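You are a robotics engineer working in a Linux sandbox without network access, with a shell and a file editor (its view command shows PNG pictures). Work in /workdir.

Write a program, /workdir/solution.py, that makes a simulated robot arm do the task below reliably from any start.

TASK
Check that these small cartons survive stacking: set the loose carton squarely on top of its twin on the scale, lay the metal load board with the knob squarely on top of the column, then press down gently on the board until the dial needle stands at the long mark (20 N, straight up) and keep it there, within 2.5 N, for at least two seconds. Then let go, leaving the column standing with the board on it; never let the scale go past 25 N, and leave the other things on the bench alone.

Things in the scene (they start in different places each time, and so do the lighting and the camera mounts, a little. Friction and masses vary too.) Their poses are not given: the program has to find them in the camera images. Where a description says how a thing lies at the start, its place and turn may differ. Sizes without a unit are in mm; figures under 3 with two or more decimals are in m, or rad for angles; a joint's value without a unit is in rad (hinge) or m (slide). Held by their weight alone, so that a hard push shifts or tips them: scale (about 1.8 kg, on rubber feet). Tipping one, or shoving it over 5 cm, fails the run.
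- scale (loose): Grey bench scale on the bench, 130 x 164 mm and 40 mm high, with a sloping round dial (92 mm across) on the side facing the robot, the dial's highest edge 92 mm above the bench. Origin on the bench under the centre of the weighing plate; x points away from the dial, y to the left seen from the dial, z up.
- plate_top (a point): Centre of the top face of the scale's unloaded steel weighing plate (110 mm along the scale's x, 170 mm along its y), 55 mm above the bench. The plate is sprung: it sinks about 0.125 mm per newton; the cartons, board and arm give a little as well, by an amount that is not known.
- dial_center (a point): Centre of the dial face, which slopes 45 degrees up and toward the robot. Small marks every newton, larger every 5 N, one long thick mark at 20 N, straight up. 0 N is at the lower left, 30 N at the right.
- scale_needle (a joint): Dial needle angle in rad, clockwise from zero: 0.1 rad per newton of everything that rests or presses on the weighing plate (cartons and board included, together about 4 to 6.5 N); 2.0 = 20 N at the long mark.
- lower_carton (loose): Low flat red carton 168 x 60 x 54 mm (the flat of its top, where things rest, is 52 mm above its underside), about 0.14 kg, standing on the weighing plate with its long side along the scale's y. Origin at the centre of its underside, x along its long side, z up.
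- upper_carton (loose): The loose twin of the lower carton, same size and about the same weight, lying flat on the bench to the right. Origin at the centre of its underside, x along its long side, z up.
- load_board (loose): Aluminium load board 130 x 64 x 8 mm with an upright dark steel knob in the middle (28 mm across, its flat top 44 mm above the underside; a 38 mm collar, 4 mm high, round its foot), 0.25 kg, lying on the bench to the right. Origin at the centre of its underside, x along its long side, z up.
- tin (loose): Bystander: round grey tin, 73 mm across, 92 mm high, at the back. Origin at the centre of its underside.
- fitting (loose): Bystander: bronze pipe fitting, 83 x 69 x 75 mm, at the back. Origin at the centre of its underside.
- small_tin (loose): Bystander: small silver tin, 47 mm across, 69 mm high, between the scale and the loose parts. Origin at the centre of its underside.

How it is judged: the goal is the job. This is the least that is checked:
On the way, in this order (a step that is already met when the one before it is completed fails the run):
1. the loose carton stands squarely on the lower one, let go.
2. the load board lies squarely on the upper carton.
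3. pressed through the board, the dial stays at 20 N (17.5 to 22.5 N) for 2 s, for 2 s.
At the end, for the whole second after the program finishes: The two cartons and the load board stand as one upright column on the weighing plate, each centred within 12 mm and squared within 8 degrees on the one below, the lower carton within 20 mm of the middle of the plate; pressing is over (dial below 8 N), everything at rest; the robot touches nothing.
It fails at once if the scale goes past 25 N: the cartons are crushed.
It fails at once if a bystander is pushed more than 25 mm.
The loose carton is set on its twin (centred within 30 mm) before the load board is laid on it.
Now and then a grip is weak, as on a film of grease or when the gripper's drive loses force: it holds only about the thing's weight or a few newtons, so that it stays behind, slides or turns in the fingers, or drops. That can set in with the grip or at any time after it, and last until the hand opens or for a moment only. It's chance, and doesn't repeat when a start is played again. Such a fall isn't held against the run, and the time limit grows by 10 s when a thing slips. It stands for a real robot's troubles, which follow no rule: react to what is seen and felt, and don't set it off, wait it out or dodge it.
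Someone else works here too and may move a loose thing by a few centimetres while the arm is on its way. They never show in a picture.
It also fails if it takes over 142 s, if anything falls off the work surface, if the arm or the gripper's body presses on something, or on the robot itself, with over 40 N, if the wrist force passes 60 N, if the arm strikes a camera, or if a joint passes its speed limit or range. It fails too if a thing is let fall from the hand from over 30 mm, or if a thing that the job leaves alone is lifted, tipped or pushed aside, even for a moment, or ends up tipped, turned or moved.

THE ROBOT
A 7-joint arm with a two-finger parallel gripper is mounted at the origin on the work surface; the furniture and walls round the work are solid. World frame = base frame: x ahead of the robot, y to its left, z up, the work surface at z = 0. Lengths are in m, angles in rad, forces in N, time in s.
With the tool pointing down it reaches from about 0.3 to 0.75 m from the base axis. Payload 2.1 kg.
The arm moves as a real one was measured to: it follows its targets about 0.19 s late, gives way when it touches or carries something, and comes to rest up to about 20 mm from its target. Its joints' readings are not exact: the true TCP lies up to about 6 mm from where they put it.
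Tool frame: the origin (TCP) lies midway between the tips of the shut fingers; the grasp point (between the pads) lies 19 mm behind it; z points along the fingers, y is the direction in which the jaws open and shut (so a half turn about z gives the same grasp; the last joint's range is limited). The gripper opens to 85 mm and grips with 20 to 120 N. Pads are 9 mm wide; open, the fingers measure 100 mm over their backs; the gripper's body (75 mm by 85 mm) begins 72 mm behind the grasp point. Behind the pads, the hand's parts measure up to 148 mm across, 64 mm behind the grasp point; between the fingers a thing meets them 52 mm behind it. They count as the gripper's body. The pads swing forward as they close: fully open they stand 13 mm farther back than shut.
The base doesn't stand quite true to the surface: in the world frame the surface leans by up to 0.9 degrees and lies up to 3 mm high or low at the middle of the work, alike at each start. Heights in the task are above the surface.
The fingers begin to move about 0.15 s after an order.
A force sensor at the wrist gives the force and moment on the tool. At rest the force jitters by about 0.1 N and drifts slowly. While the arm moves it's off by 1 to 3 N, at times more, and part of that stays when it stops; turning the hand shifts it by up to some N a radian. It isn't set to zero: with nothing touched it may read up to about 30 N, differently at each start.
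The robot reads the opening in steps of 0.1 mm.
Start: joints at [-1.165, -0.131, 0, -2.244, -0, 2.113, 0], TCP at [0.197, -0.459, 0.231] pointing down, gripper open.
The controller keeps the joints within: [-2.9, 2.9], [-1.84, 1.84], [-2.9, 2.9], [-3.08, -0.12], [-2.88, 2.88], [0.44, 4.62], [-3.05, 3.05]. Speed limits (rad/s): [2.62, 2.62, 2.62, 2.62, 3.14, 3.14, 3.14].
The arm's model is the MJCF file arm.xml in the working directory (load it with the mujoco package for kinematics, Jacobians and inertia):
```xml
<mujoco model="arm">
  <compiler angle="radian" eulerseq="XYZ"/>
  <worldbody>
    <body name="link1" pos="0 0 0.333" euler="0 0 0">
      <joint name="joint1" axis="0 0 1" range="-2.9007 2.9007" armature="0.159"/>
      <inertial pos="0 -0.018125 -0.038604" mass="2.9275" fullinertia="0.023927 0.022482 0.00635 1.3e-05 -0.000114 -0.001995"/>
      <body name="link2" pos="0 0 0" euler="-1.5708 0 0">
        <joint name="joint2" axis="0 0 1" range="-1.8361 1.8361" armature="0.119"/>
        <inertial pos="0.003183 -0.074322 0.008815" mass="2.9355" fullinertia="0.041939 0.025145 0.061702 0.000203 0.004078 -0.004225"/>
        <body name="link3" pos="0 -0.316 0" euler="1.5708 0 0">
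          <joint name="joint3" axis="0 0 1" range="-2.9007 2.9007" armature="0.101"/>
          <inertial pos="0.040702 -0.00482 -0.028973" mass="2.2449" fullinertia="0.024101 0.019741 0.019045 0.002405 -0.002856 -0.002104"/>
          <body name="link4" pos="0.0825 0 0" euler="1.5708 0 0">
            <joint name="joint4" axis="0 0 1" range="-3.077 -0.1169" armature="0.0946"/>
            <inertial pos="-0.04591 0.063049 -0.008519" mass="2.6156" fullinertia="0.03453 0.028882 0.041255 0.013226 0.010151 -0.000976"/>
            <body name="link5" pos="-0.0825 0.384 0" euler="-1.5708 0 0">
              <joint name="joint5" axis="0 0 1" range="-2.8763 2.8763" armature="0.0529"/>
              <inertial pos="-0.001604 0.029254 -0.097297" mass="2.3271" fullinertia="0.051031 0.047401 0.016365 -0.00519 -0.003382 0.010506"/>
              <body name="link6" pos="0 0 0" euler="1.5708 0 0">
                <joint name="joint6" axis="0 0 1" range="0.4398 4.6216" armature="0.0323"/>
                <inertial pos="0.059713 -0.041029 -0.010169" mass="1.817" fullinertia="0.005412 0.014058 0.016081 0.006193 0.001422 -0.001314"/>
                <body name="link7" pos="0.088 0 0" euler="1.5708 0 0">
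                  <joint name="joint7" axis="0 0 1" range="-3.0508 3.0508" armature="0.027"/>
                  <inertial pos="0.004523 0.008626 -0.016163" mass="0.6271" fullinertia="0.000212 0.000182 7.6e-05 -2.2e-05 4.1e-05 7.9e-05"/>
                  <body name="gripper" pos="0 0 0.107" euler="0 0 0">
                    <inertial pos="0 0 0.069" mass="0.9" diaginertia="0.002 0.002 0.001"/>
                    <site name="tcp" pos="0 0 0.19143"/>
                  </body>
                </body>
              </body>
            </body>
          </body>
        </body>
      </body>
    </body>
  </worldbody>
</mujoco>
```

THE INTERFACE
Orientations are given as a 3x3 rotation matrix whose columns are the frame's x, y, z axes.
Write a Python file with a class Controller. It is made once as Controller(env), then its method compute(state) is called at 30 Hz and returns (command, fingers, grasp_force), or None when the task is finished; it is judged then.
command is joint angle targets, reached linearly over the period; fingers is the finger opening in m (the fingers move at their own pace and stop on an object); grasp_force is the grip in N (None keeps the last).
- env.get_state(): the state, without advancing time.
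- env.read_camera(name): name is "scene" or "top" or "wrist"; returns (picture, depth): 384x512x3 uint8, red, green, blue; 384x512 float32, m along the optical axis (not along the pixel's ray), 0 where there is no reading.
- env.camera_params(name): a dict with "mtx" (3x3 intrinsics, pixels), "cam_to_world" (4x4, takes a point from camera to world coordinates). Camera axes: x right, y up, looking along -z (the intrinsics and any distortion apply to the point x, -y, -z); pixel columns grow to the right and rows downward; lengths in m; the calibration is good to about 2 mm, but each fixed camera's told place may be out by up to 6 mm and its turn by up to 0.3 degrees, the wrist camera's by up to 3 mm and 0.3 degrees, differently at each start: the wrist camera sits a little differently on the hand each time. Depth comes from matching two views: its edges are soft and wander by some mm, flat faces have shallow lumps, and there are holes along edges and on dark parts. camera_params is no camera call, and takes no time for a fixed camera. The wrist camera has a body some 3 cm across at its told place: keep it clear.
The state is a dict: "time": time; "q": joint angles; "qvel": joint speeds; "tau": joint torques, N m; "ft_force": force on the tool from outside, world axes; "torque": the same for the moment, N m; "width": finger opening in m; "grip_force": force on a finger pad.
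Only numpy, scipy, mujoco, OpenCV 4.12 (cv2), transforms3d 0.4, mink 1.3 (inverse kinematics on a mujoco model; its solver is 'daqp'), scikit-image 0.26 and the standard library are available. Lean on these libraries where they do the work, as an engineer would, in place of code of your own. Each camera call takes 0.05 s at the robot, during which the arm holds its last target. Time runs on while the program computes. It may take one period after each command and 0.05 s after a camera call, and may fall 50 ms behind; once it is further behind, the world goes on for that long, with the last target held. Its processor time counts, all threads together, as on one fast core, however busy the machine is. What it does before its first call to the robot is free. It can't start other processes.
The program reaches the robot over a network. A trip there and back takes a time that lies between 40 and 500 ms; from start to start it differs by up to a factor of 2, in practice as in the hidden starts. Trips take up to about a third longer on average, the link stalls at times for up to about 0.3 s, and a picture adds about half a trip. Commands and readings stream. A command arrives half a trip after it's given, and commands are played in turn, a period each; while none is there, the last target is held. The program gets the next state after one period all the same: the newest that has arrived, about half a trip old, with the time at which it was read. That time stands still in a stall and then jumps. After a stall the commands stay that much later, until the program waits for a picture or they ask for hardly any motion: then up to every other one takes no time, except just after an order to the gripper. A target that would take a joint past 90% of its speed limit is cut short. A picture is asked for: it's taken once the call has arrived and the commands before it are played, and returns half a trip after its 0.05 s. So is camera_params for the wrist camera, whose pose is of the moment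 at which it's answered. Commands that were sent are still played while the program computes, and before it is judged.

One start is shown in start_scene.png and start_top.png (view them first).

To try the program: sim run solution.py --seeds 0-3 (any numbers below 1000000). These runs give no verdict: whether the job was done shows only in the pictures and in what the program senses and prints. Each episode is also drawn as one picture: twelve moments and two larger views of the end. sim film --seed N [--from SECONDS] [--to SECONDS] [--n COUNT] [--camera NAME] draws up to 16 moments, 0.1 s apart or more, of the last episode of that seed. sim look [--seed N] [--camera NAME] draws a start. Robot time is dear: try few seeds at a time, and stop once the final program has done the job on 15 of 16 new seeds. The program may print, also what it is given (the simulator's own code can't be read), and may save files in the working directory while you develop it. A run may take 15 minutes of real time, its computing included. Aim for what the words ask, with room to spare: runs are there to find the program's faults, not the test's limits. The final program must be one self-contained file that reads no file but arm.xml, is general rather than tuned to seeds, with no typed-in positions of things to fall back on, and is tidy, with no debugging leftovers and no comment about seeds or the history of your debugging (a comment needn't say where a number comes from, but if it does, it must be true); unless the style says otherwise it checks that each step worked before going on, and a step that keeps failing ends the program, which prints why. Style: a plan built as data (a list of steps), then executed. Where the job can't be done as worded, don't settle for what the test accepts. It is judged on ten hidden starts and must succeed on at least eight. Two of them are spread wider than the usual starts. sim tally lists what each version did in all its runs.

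View /workdir/start_scene.png

View /workdir/start_top.png

```bash
cd /workdir; ls -la; sim --help; sim run --help; sim film --help; sim look --help; nproc; python -V
```

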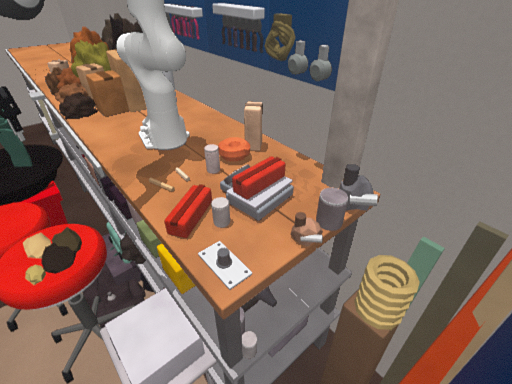

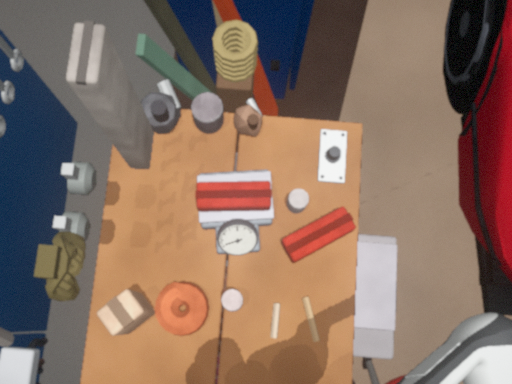

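```text
total 640
drwxr-xr-x  3 agent agent   4096 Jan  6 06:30 .
drwxr-xr-x 23 root  root    4096 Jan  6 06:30 ..
-rw-r--r--  1 agent agent   2520 Jan  1  1970 arm.xml
drwxr-xr-x  2 agent agent   4096 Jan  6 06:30 pics
-rw-r--r--  1 agent agent 341202 Jan  1  1970 start_scene.png
-rw-r--r--  1 agent agent 291506 Jan  1  1970 start_top.png
usage: sim [-h] {run,look,film,tally} ...

positional arguments:
  {run,look,film,tally}

options:
  -h, --help            show this help message and exit
usage: sim run [-h] [--seeds SEEDS] [--film] program

positional arguments:
  program

options:
  -h, --help     show this help message and exit
  --seeds SEEDS
  --film
usage: sim film [-h] [--seed SEED] [--from START] [--to STOP] [--n N]
                [--camera CAMERA]

options:
  -h, --help       show this help message and exit
  --seed SEED
  --from START
  --to STOP
  --n N
  --camera CAMERA
usage: sim look [-h] [--seed SEED] [--camera CAMERA]

options:
  -h, --help       show this help message and exit
  --seed SEED
  --camera CAMERA
4
Python 3.13.15
```

```bash
cd /workdir; ls pics; for s in 1 2 3 4 5 6; do sim look --seed $s --camera top; done; sim look --seed 1 --camera wrist; sim look --seed 1; ls pics
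```

```text
picture: /workdir/pics/look_1.png
picture: /workdir/pics/look_2.png
picture: /workdir/pics/look_3.png
picture: /workdir/pics/look_4.png
picture: /workdir/pics/look_5.png
picture: /workdir/pics/look_6.png
picture: /workdir/pics/look_7.png
picture: /workdir/pics/look_8.png
look_1.png
look_2.png
look_3.png
look_4.png
look_5.png
look_6.png
look_7.png
look_8.png
```

```bash
cd /workdir; python -c "
import cv2,numpy as np
ims=[cv2.imread(f'pics/look_{i}.png') for i in range(1,9)]
print([i.shape for i in ims])
ims=[cv2.resize(i,(512,384)) for i in ims]+[np.zeros((384,512,3),np.uint8)]
cv2.imwrite('m.png',np.vstack([np.hstack(ims[i:i+3]) for i in (0,3,6)]))"
```

View /workdir/m.png

```text
[(384, 512, 3), (384, 512, 3), (384, 512, 3), (384, 512, 3), (384, 512, 3), (384, 512, 3), (384, 512, 3), (384, 512, 3)]
```

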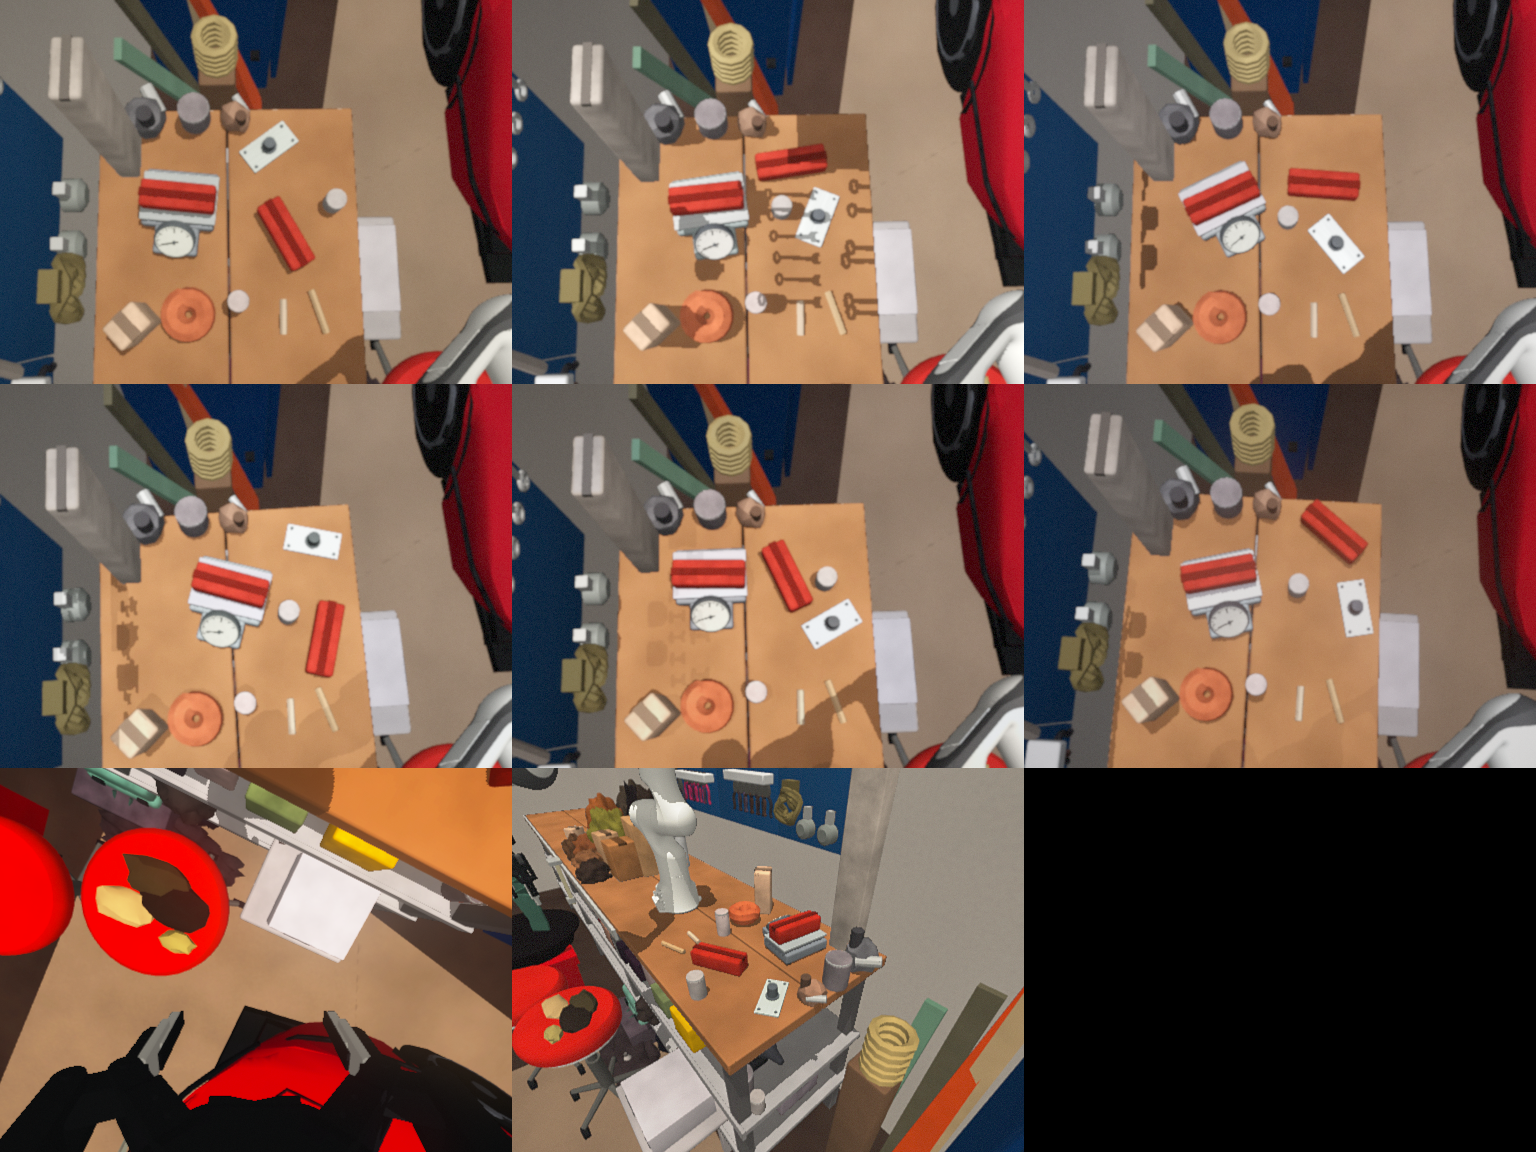

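```bash
cd /workdir; mkdir -p data; cat > probe.py <<'EOF'
import numpy as np, mujoco, pickle, time
from scipy.spatial.transform import Rotation as Rot
M=mujoco.MjModel.from_xml_path('arm.xml'); D=mujoco.MjData(M)
def fk(q):
    D.qpos[:]=q; mujoco.mj_kinematics(M,D); mujoco.mj_comPos(M,D)
    return D.site_xpos[0].copy(), D.site_xmat[0].reshape(3,3).copy()
def ik(p,R,q):
    q=q.copy()
    for i in range(30):
        p0,R0=fk(q); e=np.r_[p-p0,Rot.from_matrix(R@R0.T).as_rotvec()]
        if np.abs(e).max()<1e-6:break
        J=np.zeros((6,7)); mujoco.mj_jacSite(M,D,J[:3],J[3:],0)
        Jp=np.linalg.pinv(J); n=np.zeros(7); n[2]=-q[2]*.3
        q+=Jp@e+(np.eye(7)-Jp@J)@n
    return q
def down(y): return Rot.from_euler('z',y).as_matrix()@np.diag([1,-1,-1.])
class Controller:
    def __init__(s,env):
        s.env=env; s.log=[]; s.pics=[]; s.g=s.run(); s.w=.085
    def snap(s,n):
        t=s.env.get_state()['time']
        im,d=s.env.read_camera(n); t1=s.env.get_state()['time'];c=s.env.camera_params(n); st=s.env.get_state()
        print(n,t,t1,st['time']); s.pics.append((n,im,d,c,st))
    def move(s,p,y,T,hold=30):
        p0,R0=fk(s.q); y0=np.arctan2(R0[1,0],R0[0,0])
        for i in range(int(T*30)):
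            u=(i+1)/int(T*30); u=u*u*u*(10-15*u+6*u*u)
            s.q=ik(p0+(np.array(p)-p0)*u,down(y0+(y-y0)*u),s.q); yield
        for i in range(hold): yield
        pp,R=fk(s.st['q']); print('err',np.round((pp-p)*1000,1),np.round(np.degrees(Rot.from_matrix(R@down(y).T).as_rotvec()),2),np.round(s.st['q']-s.q,4),s.st['ft_force'].round(1))
    def run(s):
        s.q=np.array(s.st['q']); print(s.st, fk(s.q))
        for n in('top','scene','wrist'): s.snap(n)
        yield from s.move([.3,-.35,.33],-.8,1.5,0)
        yield from s.move([.48,-.17,.28],0,2); s.snap('wrist')
        yield from s.move([.48,-.17,.18],0,1); s.snap('wrist')
        yield from s.move([.48,-.17,.3],0,1)
        yield from s.move([.45,.05,.3],0,1.5); s.snap('wrist');s.snap('top');s.snap('scene')
        yield from s.move([.52,.05,.22],0,1); s.snap('wrist')
        s.w=0.028
        yield from s.move([.52,.05,.22],1.57,2); s.snap('wrist');s.snap('top');s.snap('scene')
        yield from s.move([.52,.05,.22],-1.57,3); s.snap('wrist');s.snap('top');s.snap('scene')
        yield from s.move([.52,.05,.20],-1.57,4,10)
        yield from s.move([.52,.05,.22],-1.57,4,10)
        pickle.dump((s.log,s.pics),open('data/probe_%d.pkl'%time.time(),'wb'))
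    def compute(s,st):
        s.st=st
        try: next(s.g)
        except StopIteration: return None
        s.log.append((s.q.copy(),st)); return s.q,s.w,40
EOF
time sim run probe.py --seeds 1; ls data pics
```

```text
seed 1: ran (38.98 s)
  peaks (forces smoothed over 0.04 s; joint_speed as a share of its limit): {'wrist_N': 1.17, 'joint_speed': 0.62}
  printed:
    {'time': 0.0, 'q': array([-1.16499687e+00, -1.28259240e-01,  3.47404899e-06, -2.24864121e+00,
            4.93286548e-06,  2.11230137e+00, -7.70918575e-06]), 'qvel': array([-6.05578225e-04, -5.69517502e-05,  9.69065483e-04,  4.90978407e-05,
            2.19483744e-04,  2.53644140e-04,  8.86481648e-04]), 'tau': array([-1.02938956e-01, -2.74080891e+01, -1.99247982e-01,  2.40730100e+01,
            6.92762676e-01,  2.67726763e+00, -9.68002745e-03]), 'ft_force': array([ 1.107678  , -7.16985153, -3.2382557 ]), 'torque': array([ 0.01875238, -0.00807974,  0.00426625]), 'grip_force': 0.0, 'width': 0.085422} (array([ 0.19640974, -0.45712528,  0.22760035]), array([[ 3.94749329e-01, -9.18783357e-01, -3.17967424e-03],
           [-9.18753325e-01, -3.94762135e-01,  7.42862978e-03],
           [-8.08051640e-03, -1.11103400e-05, -9.99967352e-01]]))
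    top 0.0 0.3083 0.3083
    scene 0.3083 0.8083 0.8083
    wrist 0.8083 1.275 1.575
    err [-19.4 -22.1 -30.4] [-0.15  0.38 -5.07] [-0.0791  0.0285  0.0187 -0.0499 -0.0018  0.0763  0.0279] [ 1.7 -6.3 -4.3]
    err [-9.   2.8 -6.5] [ 0.17  1.01 -0.78] [-0.0165 -0.0092  0.0165 -0.0231 -0.0005 -0.0038  0.0136] [ 2.  -4.6 -3.1]
    wrist 6.0833 6.5833 6.8583
    err [-4.4  1.6 -5.5] [ 0.4   1.26 -0.73] [-0.0168  0.0114  0.0172  0.0036 -0.     -0.0154  0.0132] [ 2.  -4.6 -3.1]
    wrist 8.875 9.3417 9.65
    err [-0.7  0.2 -7.4] [-0.19 -0.09 -0.75] [-0.0167 -0.0009  0.0169 -0.0206 -0.      0.0223  0.0132] [ 2.2 -4.7 -3.3]
    err [ 4.4 -2.5 -7.2] [-0.42  0.49  0.73] [-0.0176  0.0244  0.0135  0.0068 -0.0029  0.0084 -0.0164] [ 2.2 -4.3 -3.4]
    wrist 14.15 14.6 14.8583
    top 14.8583 15.2917 15.2917
    scene 15.2917 15.6667 15.6667
    err [-7.6 -0.7 -7. ] [-0.11  0.93  0.24] [-0.0085 -0.0018  0.0087 -0.0175  0.     -0.0007 -0.004 ] [ 2.1 -4.5 -3.2]
    wrist 17.7333 18.1583 18.425
    err [-7.6 -0.8 -7. ] [-0.12  0.93 -0.79] [-0.0094 -0.0018  0.0093 -0.0174  0.0001 -0.0007  0.0136] [-0.8 -2.8 -3.3]
    wrist 21.4083 21.8583 22.175
    top 22.175 22.6583 22.6583
    scene 22.6583 23.0833 23.0833
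    err [-7.6 -0.9 -7. ] [-0.11  0.93  0.9 ] [-0.007  -0.0018  0.0067 -0.0174 -0.0001 -0.0007 -0.016 ] [ 0.4 -7.7 -3.2]
    wrist 27.0833 27.5 27.7833
    top 27.7833 28.225 28.225
    scene 28.225 28.7417 28.7417
    err [-5.3 -0.7 -2.4] [-0.12  1.23  0.89] [-0.0081  0.0038  0.0077  0.0029  0.     -0.0206 -0.0159] [ 0.2 -7.5 -2.9]
    err [  0.1  -0.2 -12. ] [-0.03  0.13  0.89] [-0.008   0.0153  0.0077 -0.014   0.      0.027  -0.0159] [ 0.4 -7.6 -3.2]
seed 1 drawn, picture: /workdir/pics/film_1_1.png
1 run
data:
probe_1799217150.pkl

pics:
film_1_1.png
look_1.png
look_2.png
look_3.png
look_4.png
look_5.png
look_6.png
look_7.png
look_8.png

real	0m39.904s
user	0m0.027s
sys	0m0.007s
```

```bash
cd /workdir; cat > v.py <<'EOF'
import pickle,glob,numpy as np,cv2
from probe import *
np.set_printoptions(precision=4,suppress=True,linewidth=160)
log,pics=pickle.load(open(glob.glob('data/probe*')[0],'rb'))
rows=[]
for i,(n,im,d,c,st) in enumerate(pics):
    T=np.array(c['cam_to_world'])
    if i<3: print(n,c)
    if n=='wrist':
        p,R=fk(st['q']); H=np.eye(4);H[:3,:3]=R;H[:3,3]=p
        print(i,(np.linalg.inv(H)@T)[:3].ravel())
    K=np.array(c['mtx']); v,u=np.mgrid[:384,:512]
    P=np.stack([(u-K[0,2])/K[0,0]*d,-(v-K[1,2])/K[1,1]*d,-d],-1)@T[:3,:3].T+T[:3,3]
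    z=cv2.applyColorMap(np.clip((P[...,2]+.01)/.14*255,0,255).astype(np.uint8),cv2.COLORMAP_TURBO); z[d==0]=0
    rows.append(np.hstack([im[...,::-1],z]))
print([p[0] for p in pics])
cv2.imwrite('m.png',np.vstack([np.hstack([rows[a],rows[b]]) for a,b in((0,1),(3,4),(5,8))]))
cv2.imwrite('m2.png',np.vstack([np.hstack([rows[a],rows[b]]) for a,b in((6,7),(9,10),(12,13))]))
EOF
python v.py; python -c "import matplotlib"
```

View /workdir/m.png

View /workdir/m2.png

View /workdir/pics/film_1_1.png

```text
top {'mtx': array([[586.768 ,   0.    , 244.998 ],
       [  0.    , 586.768 , 193.9224],
       [  0.    ,   0.    ,   1.    ]]), 'cam_to_world': array([[-0.019 ,  0.9806, -0.195 ,  0.2699],
       [-0.9998, -0.0175,  0.0092,  0.0197],
       [ 0.0056,  0.1952,  0.9808,  1.341 ],
       [ 0.    ,  0.    ,  0.    ,  1.    ]])}
scene {'mtx': array([[294.6197,   0.    , 261.5591],
       [  0.    , 294.6197, 185.7661],
       [  0.    ,   0.    ,   1.    ]]), 'cam_to_world': array([[ 0.6476, -0.4562,  0.6103,  1.0893],
       [ 0.762 ,  0.3845, -0.5211, -0.4225],
       [ 0.0031,  0.8025,  0.5967,  0.5615],
       [ 0.    ,  0.    ,  0.    ,  1.    ]])}
wrist {'mtx': array([[283.7738,   0.    , 252.1728],
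       [  0.    , 283.7738, 194.1688],
       [  0.    ,   0.    ,   1.    ]]), 'cam_to_world': array([[ 0.9191, -0.3787, -0.1086,  0.1631],
       [ 0.394 ,  0.8845,  0.2498, -0.3848],
       [ 0.0015, -0.2724,  0.9622,  0.3996],
       [ 0.    ,  0.    ,  0.    ,  1.    ]])}
2 [ 0.0008 -0.9599 -0.2802 -0.081  -1.     -0.0012  0.0012  0.002  -0.0015  0.2802 -0.9599 -0.1713]
3 [ 0.0008 -0.96   -0.2801 -0.081  -1.     -0.0012  0.0012  0.002  -0.0015  0.2801 -0.96   -0.1713]
4 [ 0.0008 -0.96   -0.2801 -0.081  -1.     -0.0012  0.0012  0.002  -0.0015  0.2801 -0.96   -0.1713]
5 [ 0.0008 -0.9599 -0.2802 -0.081  -1.     -0.0012  0.0012  0.002  -0.0015  0.2802 -0.9599 -0.1713]
8 [ 0.0008 -0.96   -0.2802 -0.081  -1.     -0.0012  0.0012  0.002  -0.0015  0.2802 -0.96   -0.1713]
9 [ 0.0008 -0.96   -0.2802 -0.081  -1.     -0.0012  0.0012  0.002  -0.0015  0.2802 -0.96   -0.1713]
12 [ 0.0008 -0.9599 -0.2802 -0.081  -1.     -0.0012  0.0012  0.002  -0.0015  0.2802 -0.9599 -0.1713]
['top', 'scene', 'wrist', 'wrist', 'wrist', 'wrist', 'top', 'scene', 'wrist', 'wrist', 'top', 'scene', 'wrist', 'top', 'scene']
Traceback (most recent call last):
  File "<string>", line 1, in <module>
    import matplotlib
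ModuleNotFoundError: No module named 'matplotlib'
```

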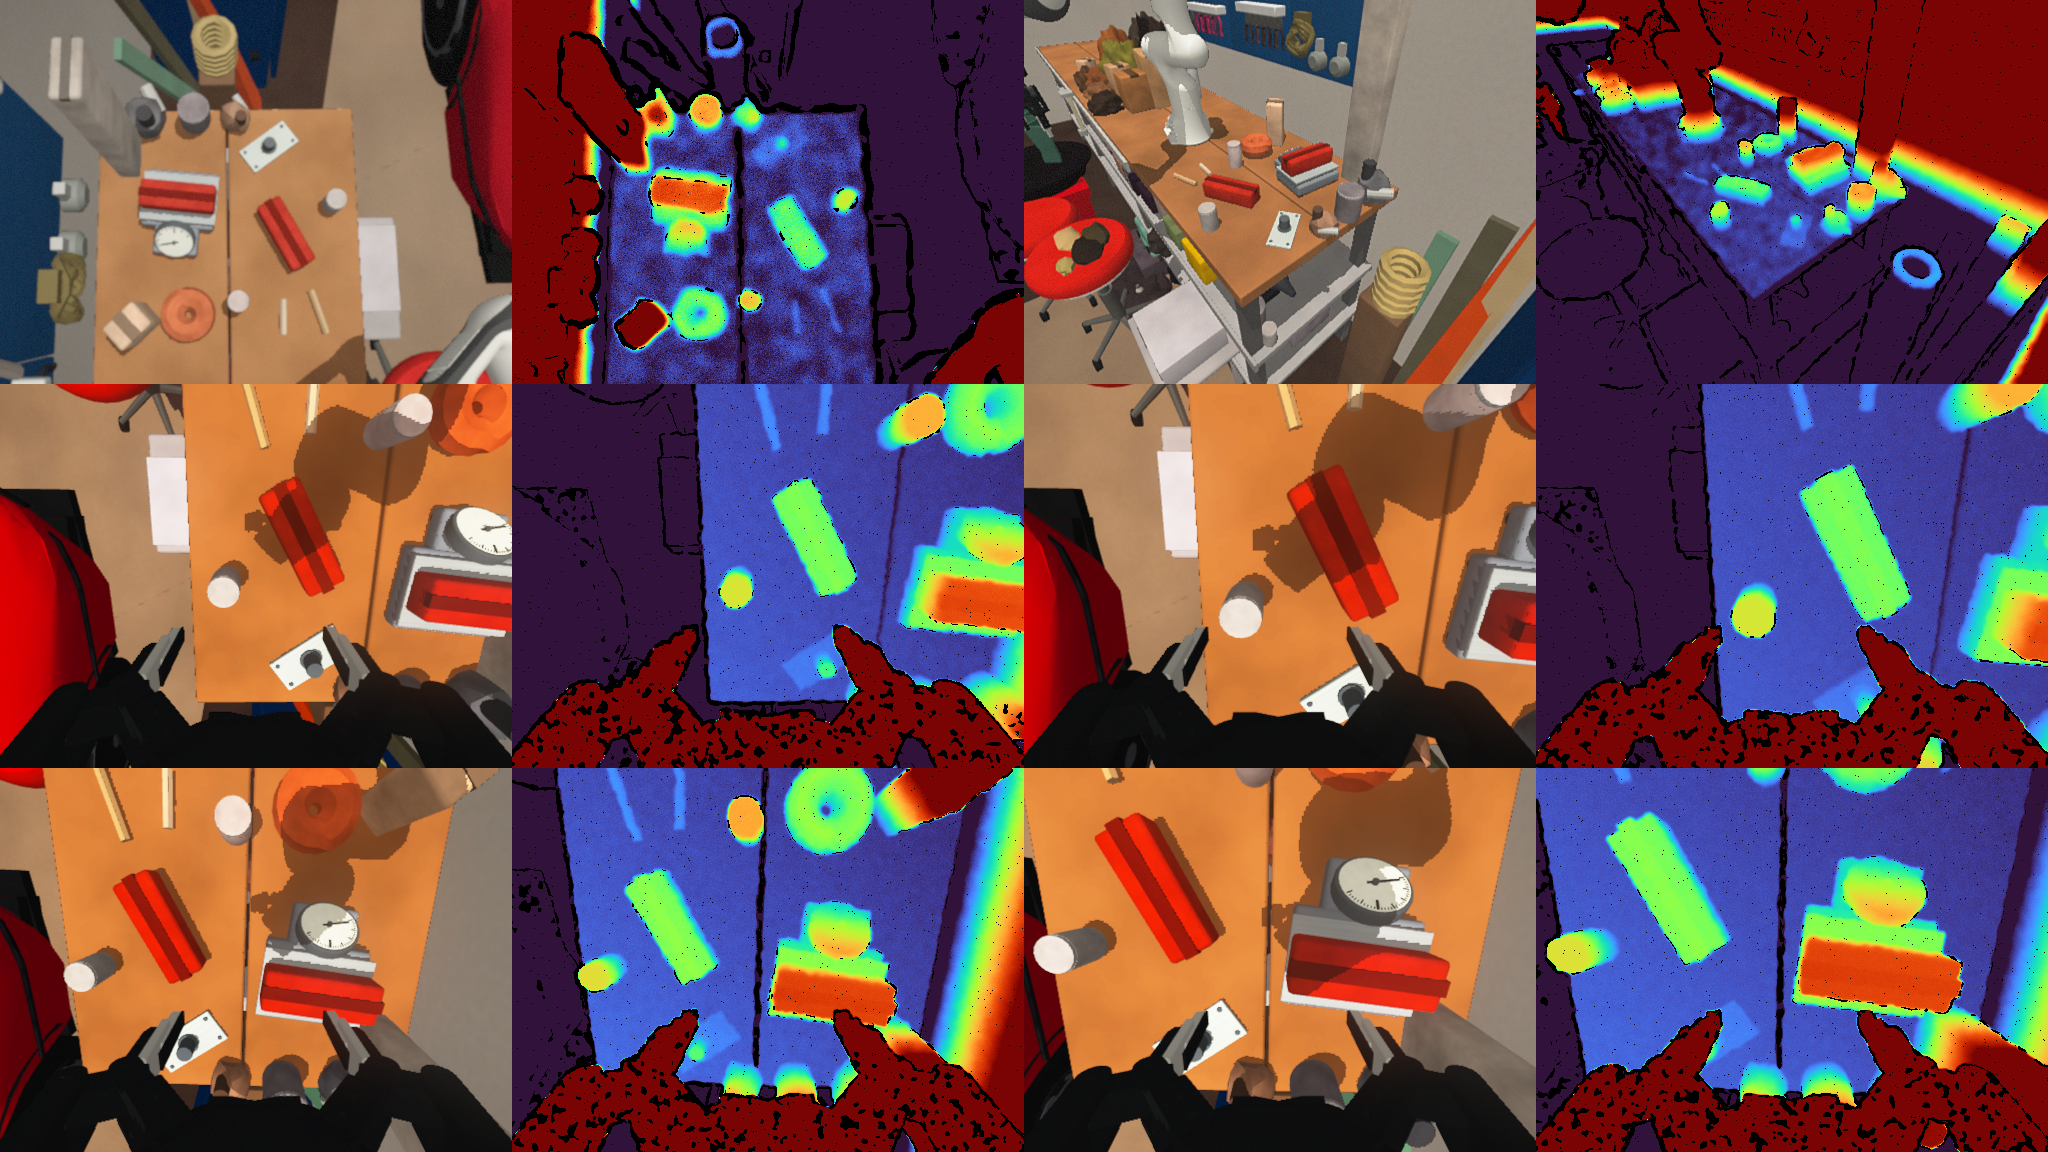

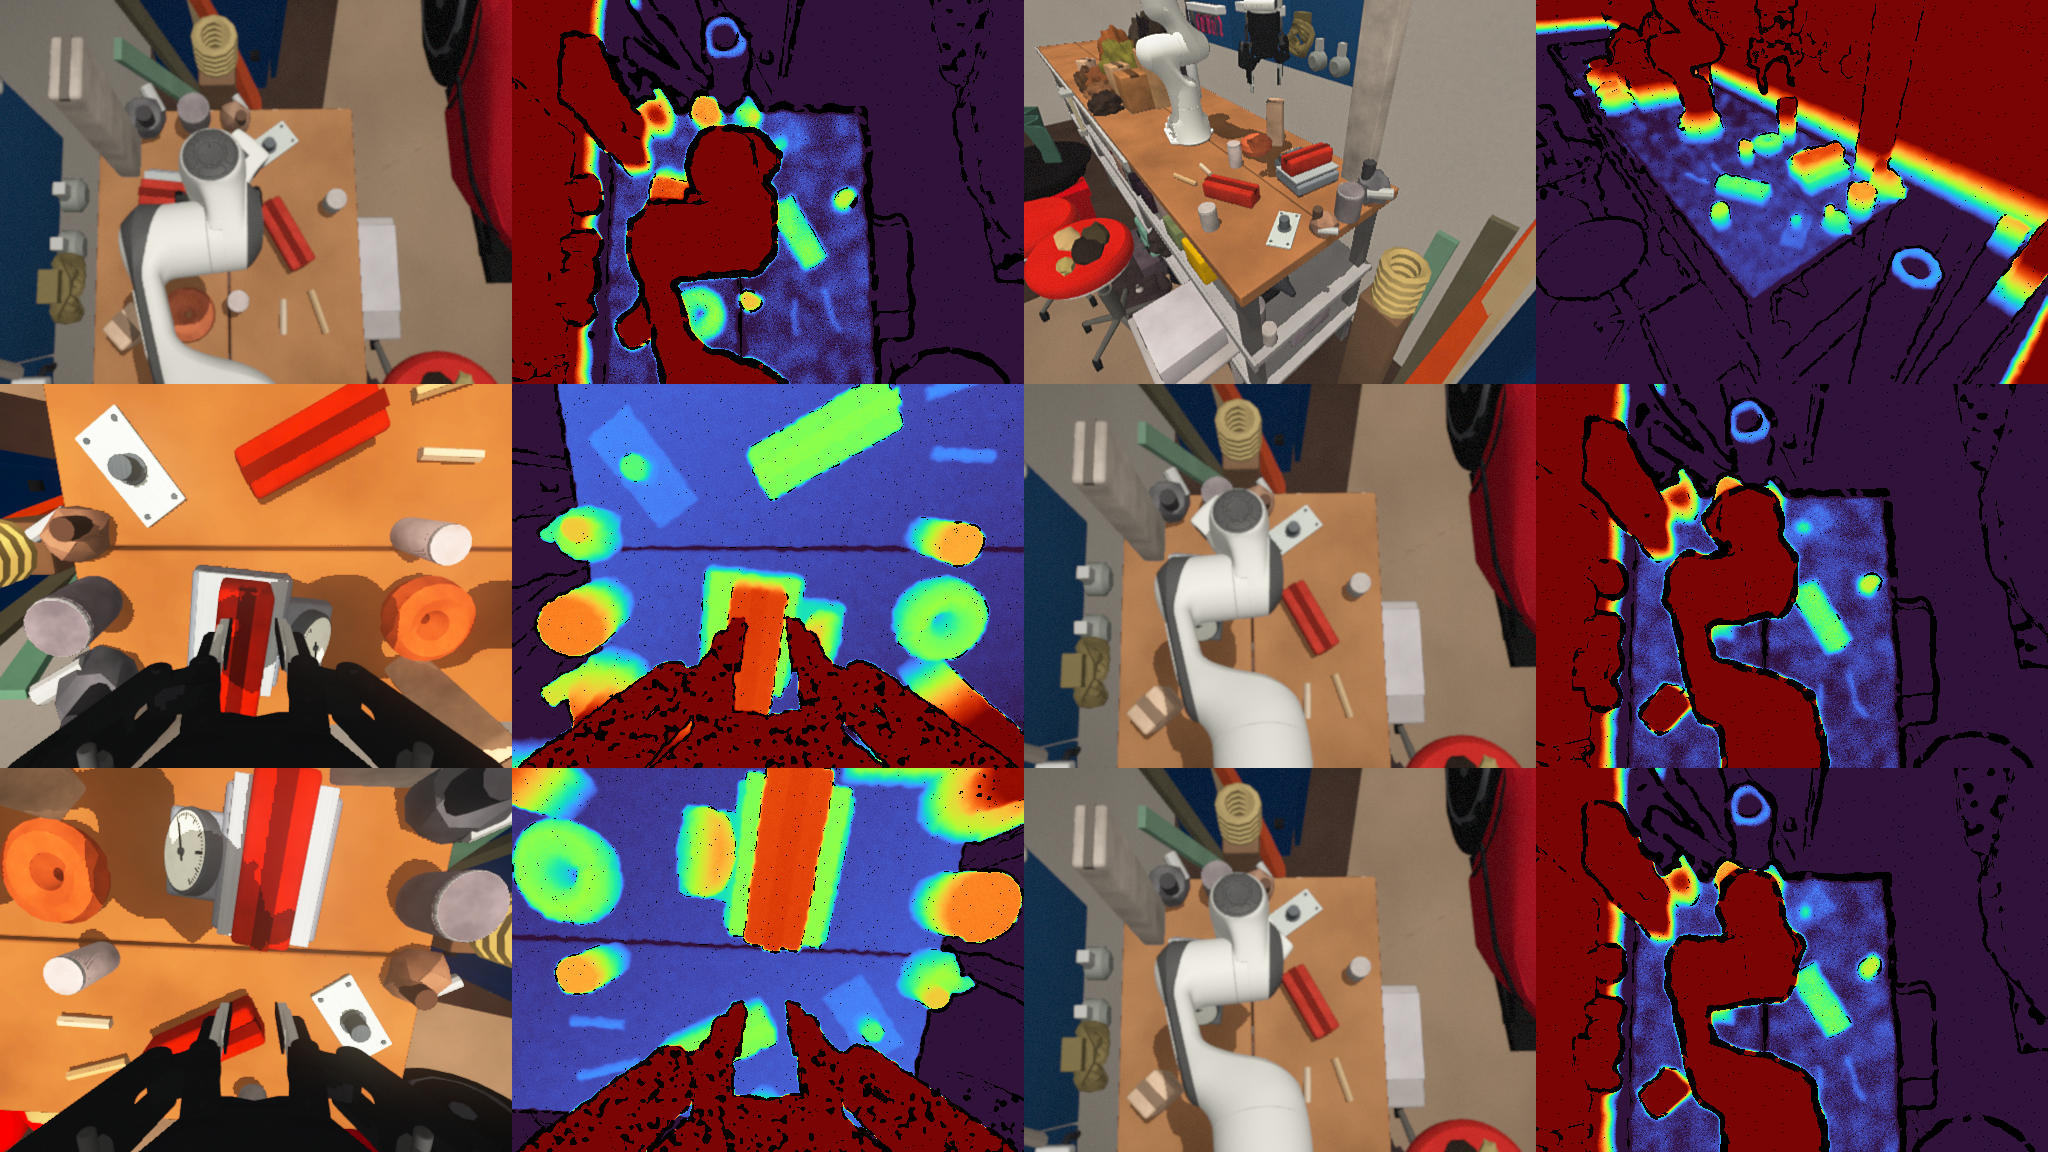

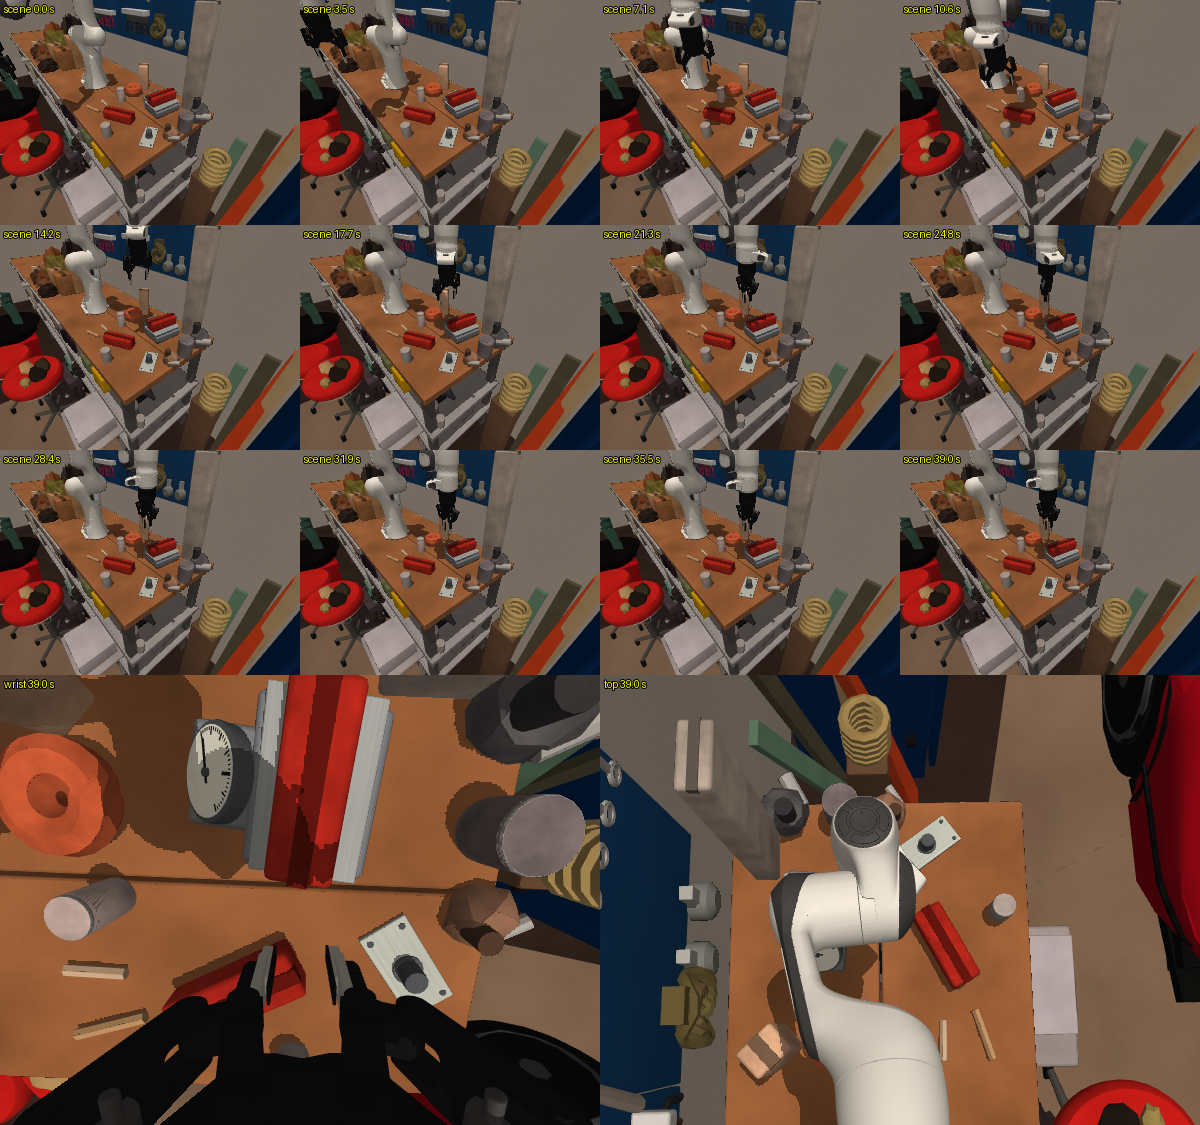

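```bash
cd /workdir; cat > plot.py <<'EOF'
import numpy as np,cv2
def plot(panels,fn='m.png',W=1500,H=190):
    out=[]
    cols=[(200,0,0),(0,140,0),(0,0,220),(0,0,0),(200,0,200),(0,170,200),(150,150,0)]
    for name,t,Y in panels:
        Y=np.array(Y,float).reshape(len(t),-1); t=np.array(t); im=np.full((H,W,3),255,np.uint8)
        lo,hi=np.nanmin(Y),np.nanmax(Y)+1e-9
        fy=lambda y:(H-12-(y-lo)/(hi-lo)*(H-24)); fx=lambda x:60+(x-t[0])/(t[-1]-t[0])*(W-70)
        for y in np.linspace(lo,hi,5):
            cv2.line(im,(60,int(fy(y))),(W,int(fy(y))),(225,)*3); cv2.putText(im,'%.4g'%y,(0,int(fy(y))+4),0,.38,(0,0,0))
        st=max(1,int((t[-1]-t[0])/25))
        for x in range(int(t[0])+1,int(t[-1])+1,st):
            cv2.line(im,(int(fx(x)),0),(int(fx(x)),H),(225,)*3); cv2.putText(im,str(x),(int(fx(x)),H-1),0,.35,(0,0,0))
        for k in range(Y.shape[1]): cv2.polylines(im,[np.c_[fx(t),fy(Y[:,k])].astype(np.int32)],False,cols[k%7],1,cv2.LINE_AA)
        cv2.putText(im,name,(70,14),0,.5,(0,0,0)); out.append(im)
    cv2.imwrite(fn,np.vstack(out))
EOF
cat > v2.py <<'EOF'
import pickle,glob,numpy as np,cv2
from probe import *
from plot import plot
np.set_printoptions(precision=4,suppress=True,linewidth=160)
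log,pics=pickle.load(open(glob.glob('data/probe*')[0],'rb'))
t=np.array([s['time'] for c,s in log]); qc=np.array([c for c,s in log]); q=np.array([s['q'] for c,s in log]); tau=np.array([s['tau'] for c,s in log])
G=[]
for x in q:
    D.qpos[:]=x;D.qvel[:]=0;mujoco.mj_forward(M,D);G.append(D.qfrc_bias.copy())
G=np.array(G)
pc=np.array([fk(x)[0] for x in qc]);p=np.array([fk(x)[0] for x in q])
m=t>5
plot([('z',t[m],np.c_[pc[m,2],p[m,2]]),('err',t[m],np.clip(p-pc,-.02,.02)[m]),('qerr 2 4 6',t[m],np.clip(qc-q,-.04,.04)[m][:,[1,3,5]]),('tau-G 246',t[m],(tau-G)[m][:,[1,3,5]]),('qerr 1 3 5 7',t[m],np.clip(qc-q,-.04,.04)[m][:,[0,2,4,6]]),('tau-G 1357',t[m],(tau-G)[m][:,[0,2,4,6]]),('F',t[m],np.array([s['ft_force'] for c,s in log])[m])])
n,im,d,c,st=pics[4]
T=np.array(c['cam_to_world']);K=np.array(c['mtx']); v,u=np.mgrid[:384,:512]
P=np.stack([(u-K[0,2])/K[0,0]*d,-(v-K[1,2])/K[1,1]*d,-d],-1)@T[:3,:3].T+T[:3,3]
print((P[150,265:365,2]*1000).round(0)); print((P[70:245:2,320,2]*1000).round(0))
z=cv2.applyColorMap(np.clip((P[...,2]-.035)/.03*255,0,255).astype(np.uint8),cv2.COLORMAP_TURBO)
a=cv2.resize(np.hstack([im[70:250,240:400,::-1],z[70:250,240:400]]),None,fx=4,fy=4,interpolation=0)
b=cv2.resize(pics[8][1][70:250,230:430,::-1],None,fx=4,fy=4,interpolation=0)
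cv2.imwrite('m2.png',np.hstack([a,b]))
EOF
python v2.py
```

View /workdir/m.png

View /workdir/m2.png

```text
[  0.  -0.   1.  -0.   1.   1.  -1.   0.   1.   0.   1.  -0.   1.   1.   2.   9. 348.  33.  43.  48.  49.  51.  53.  52.  50.  52.  52.  52.  52.  52.  52.
  53.  52.  52.  51.  51.  51.  52.  51.  52.  53.  53.  53.  54.  55.  53.  55.  53.  55.  53.  55.  55.  54.  53.  54.  54.  54.  53.  54.  54.  54.  53.
  53.  51.  52.  51.  51.  51.  51.  53.  52.  52.  52.  52. 348.  52.  51.  51.  51.  49.  47.  39. 348.  10.   2.   0.   1.   0.  -1.  -0.   0.   0.   0.
   0.   1.  -1.   2.  -1.  -0.  -1.]
[ -1.   2.  -1.   1.  -0.  -1.   2.   3.  10. 348.  40.  50.  52.  51.  51.  53.  52.  52.  51.  51.  51.  52.  52.  52.  52.  52.  52.  52.  51.  51.  52.
  53.  53.  54.  53.  53.  53.  54.  54.  55.  54.  55.  54.  54.  53.  53.  54.  54.  54.  55.  55.  54.  53.  53.  54.  52.  54.  52.  51.  52.  52.  52.
  52.  54.  53.  52.  52.  52.  52.  52.  51.  51. 348.  51.  51.  50.  47.  38.  21.   7.   1.   1.   1.   1.   1.   2.   2.   9.]
```

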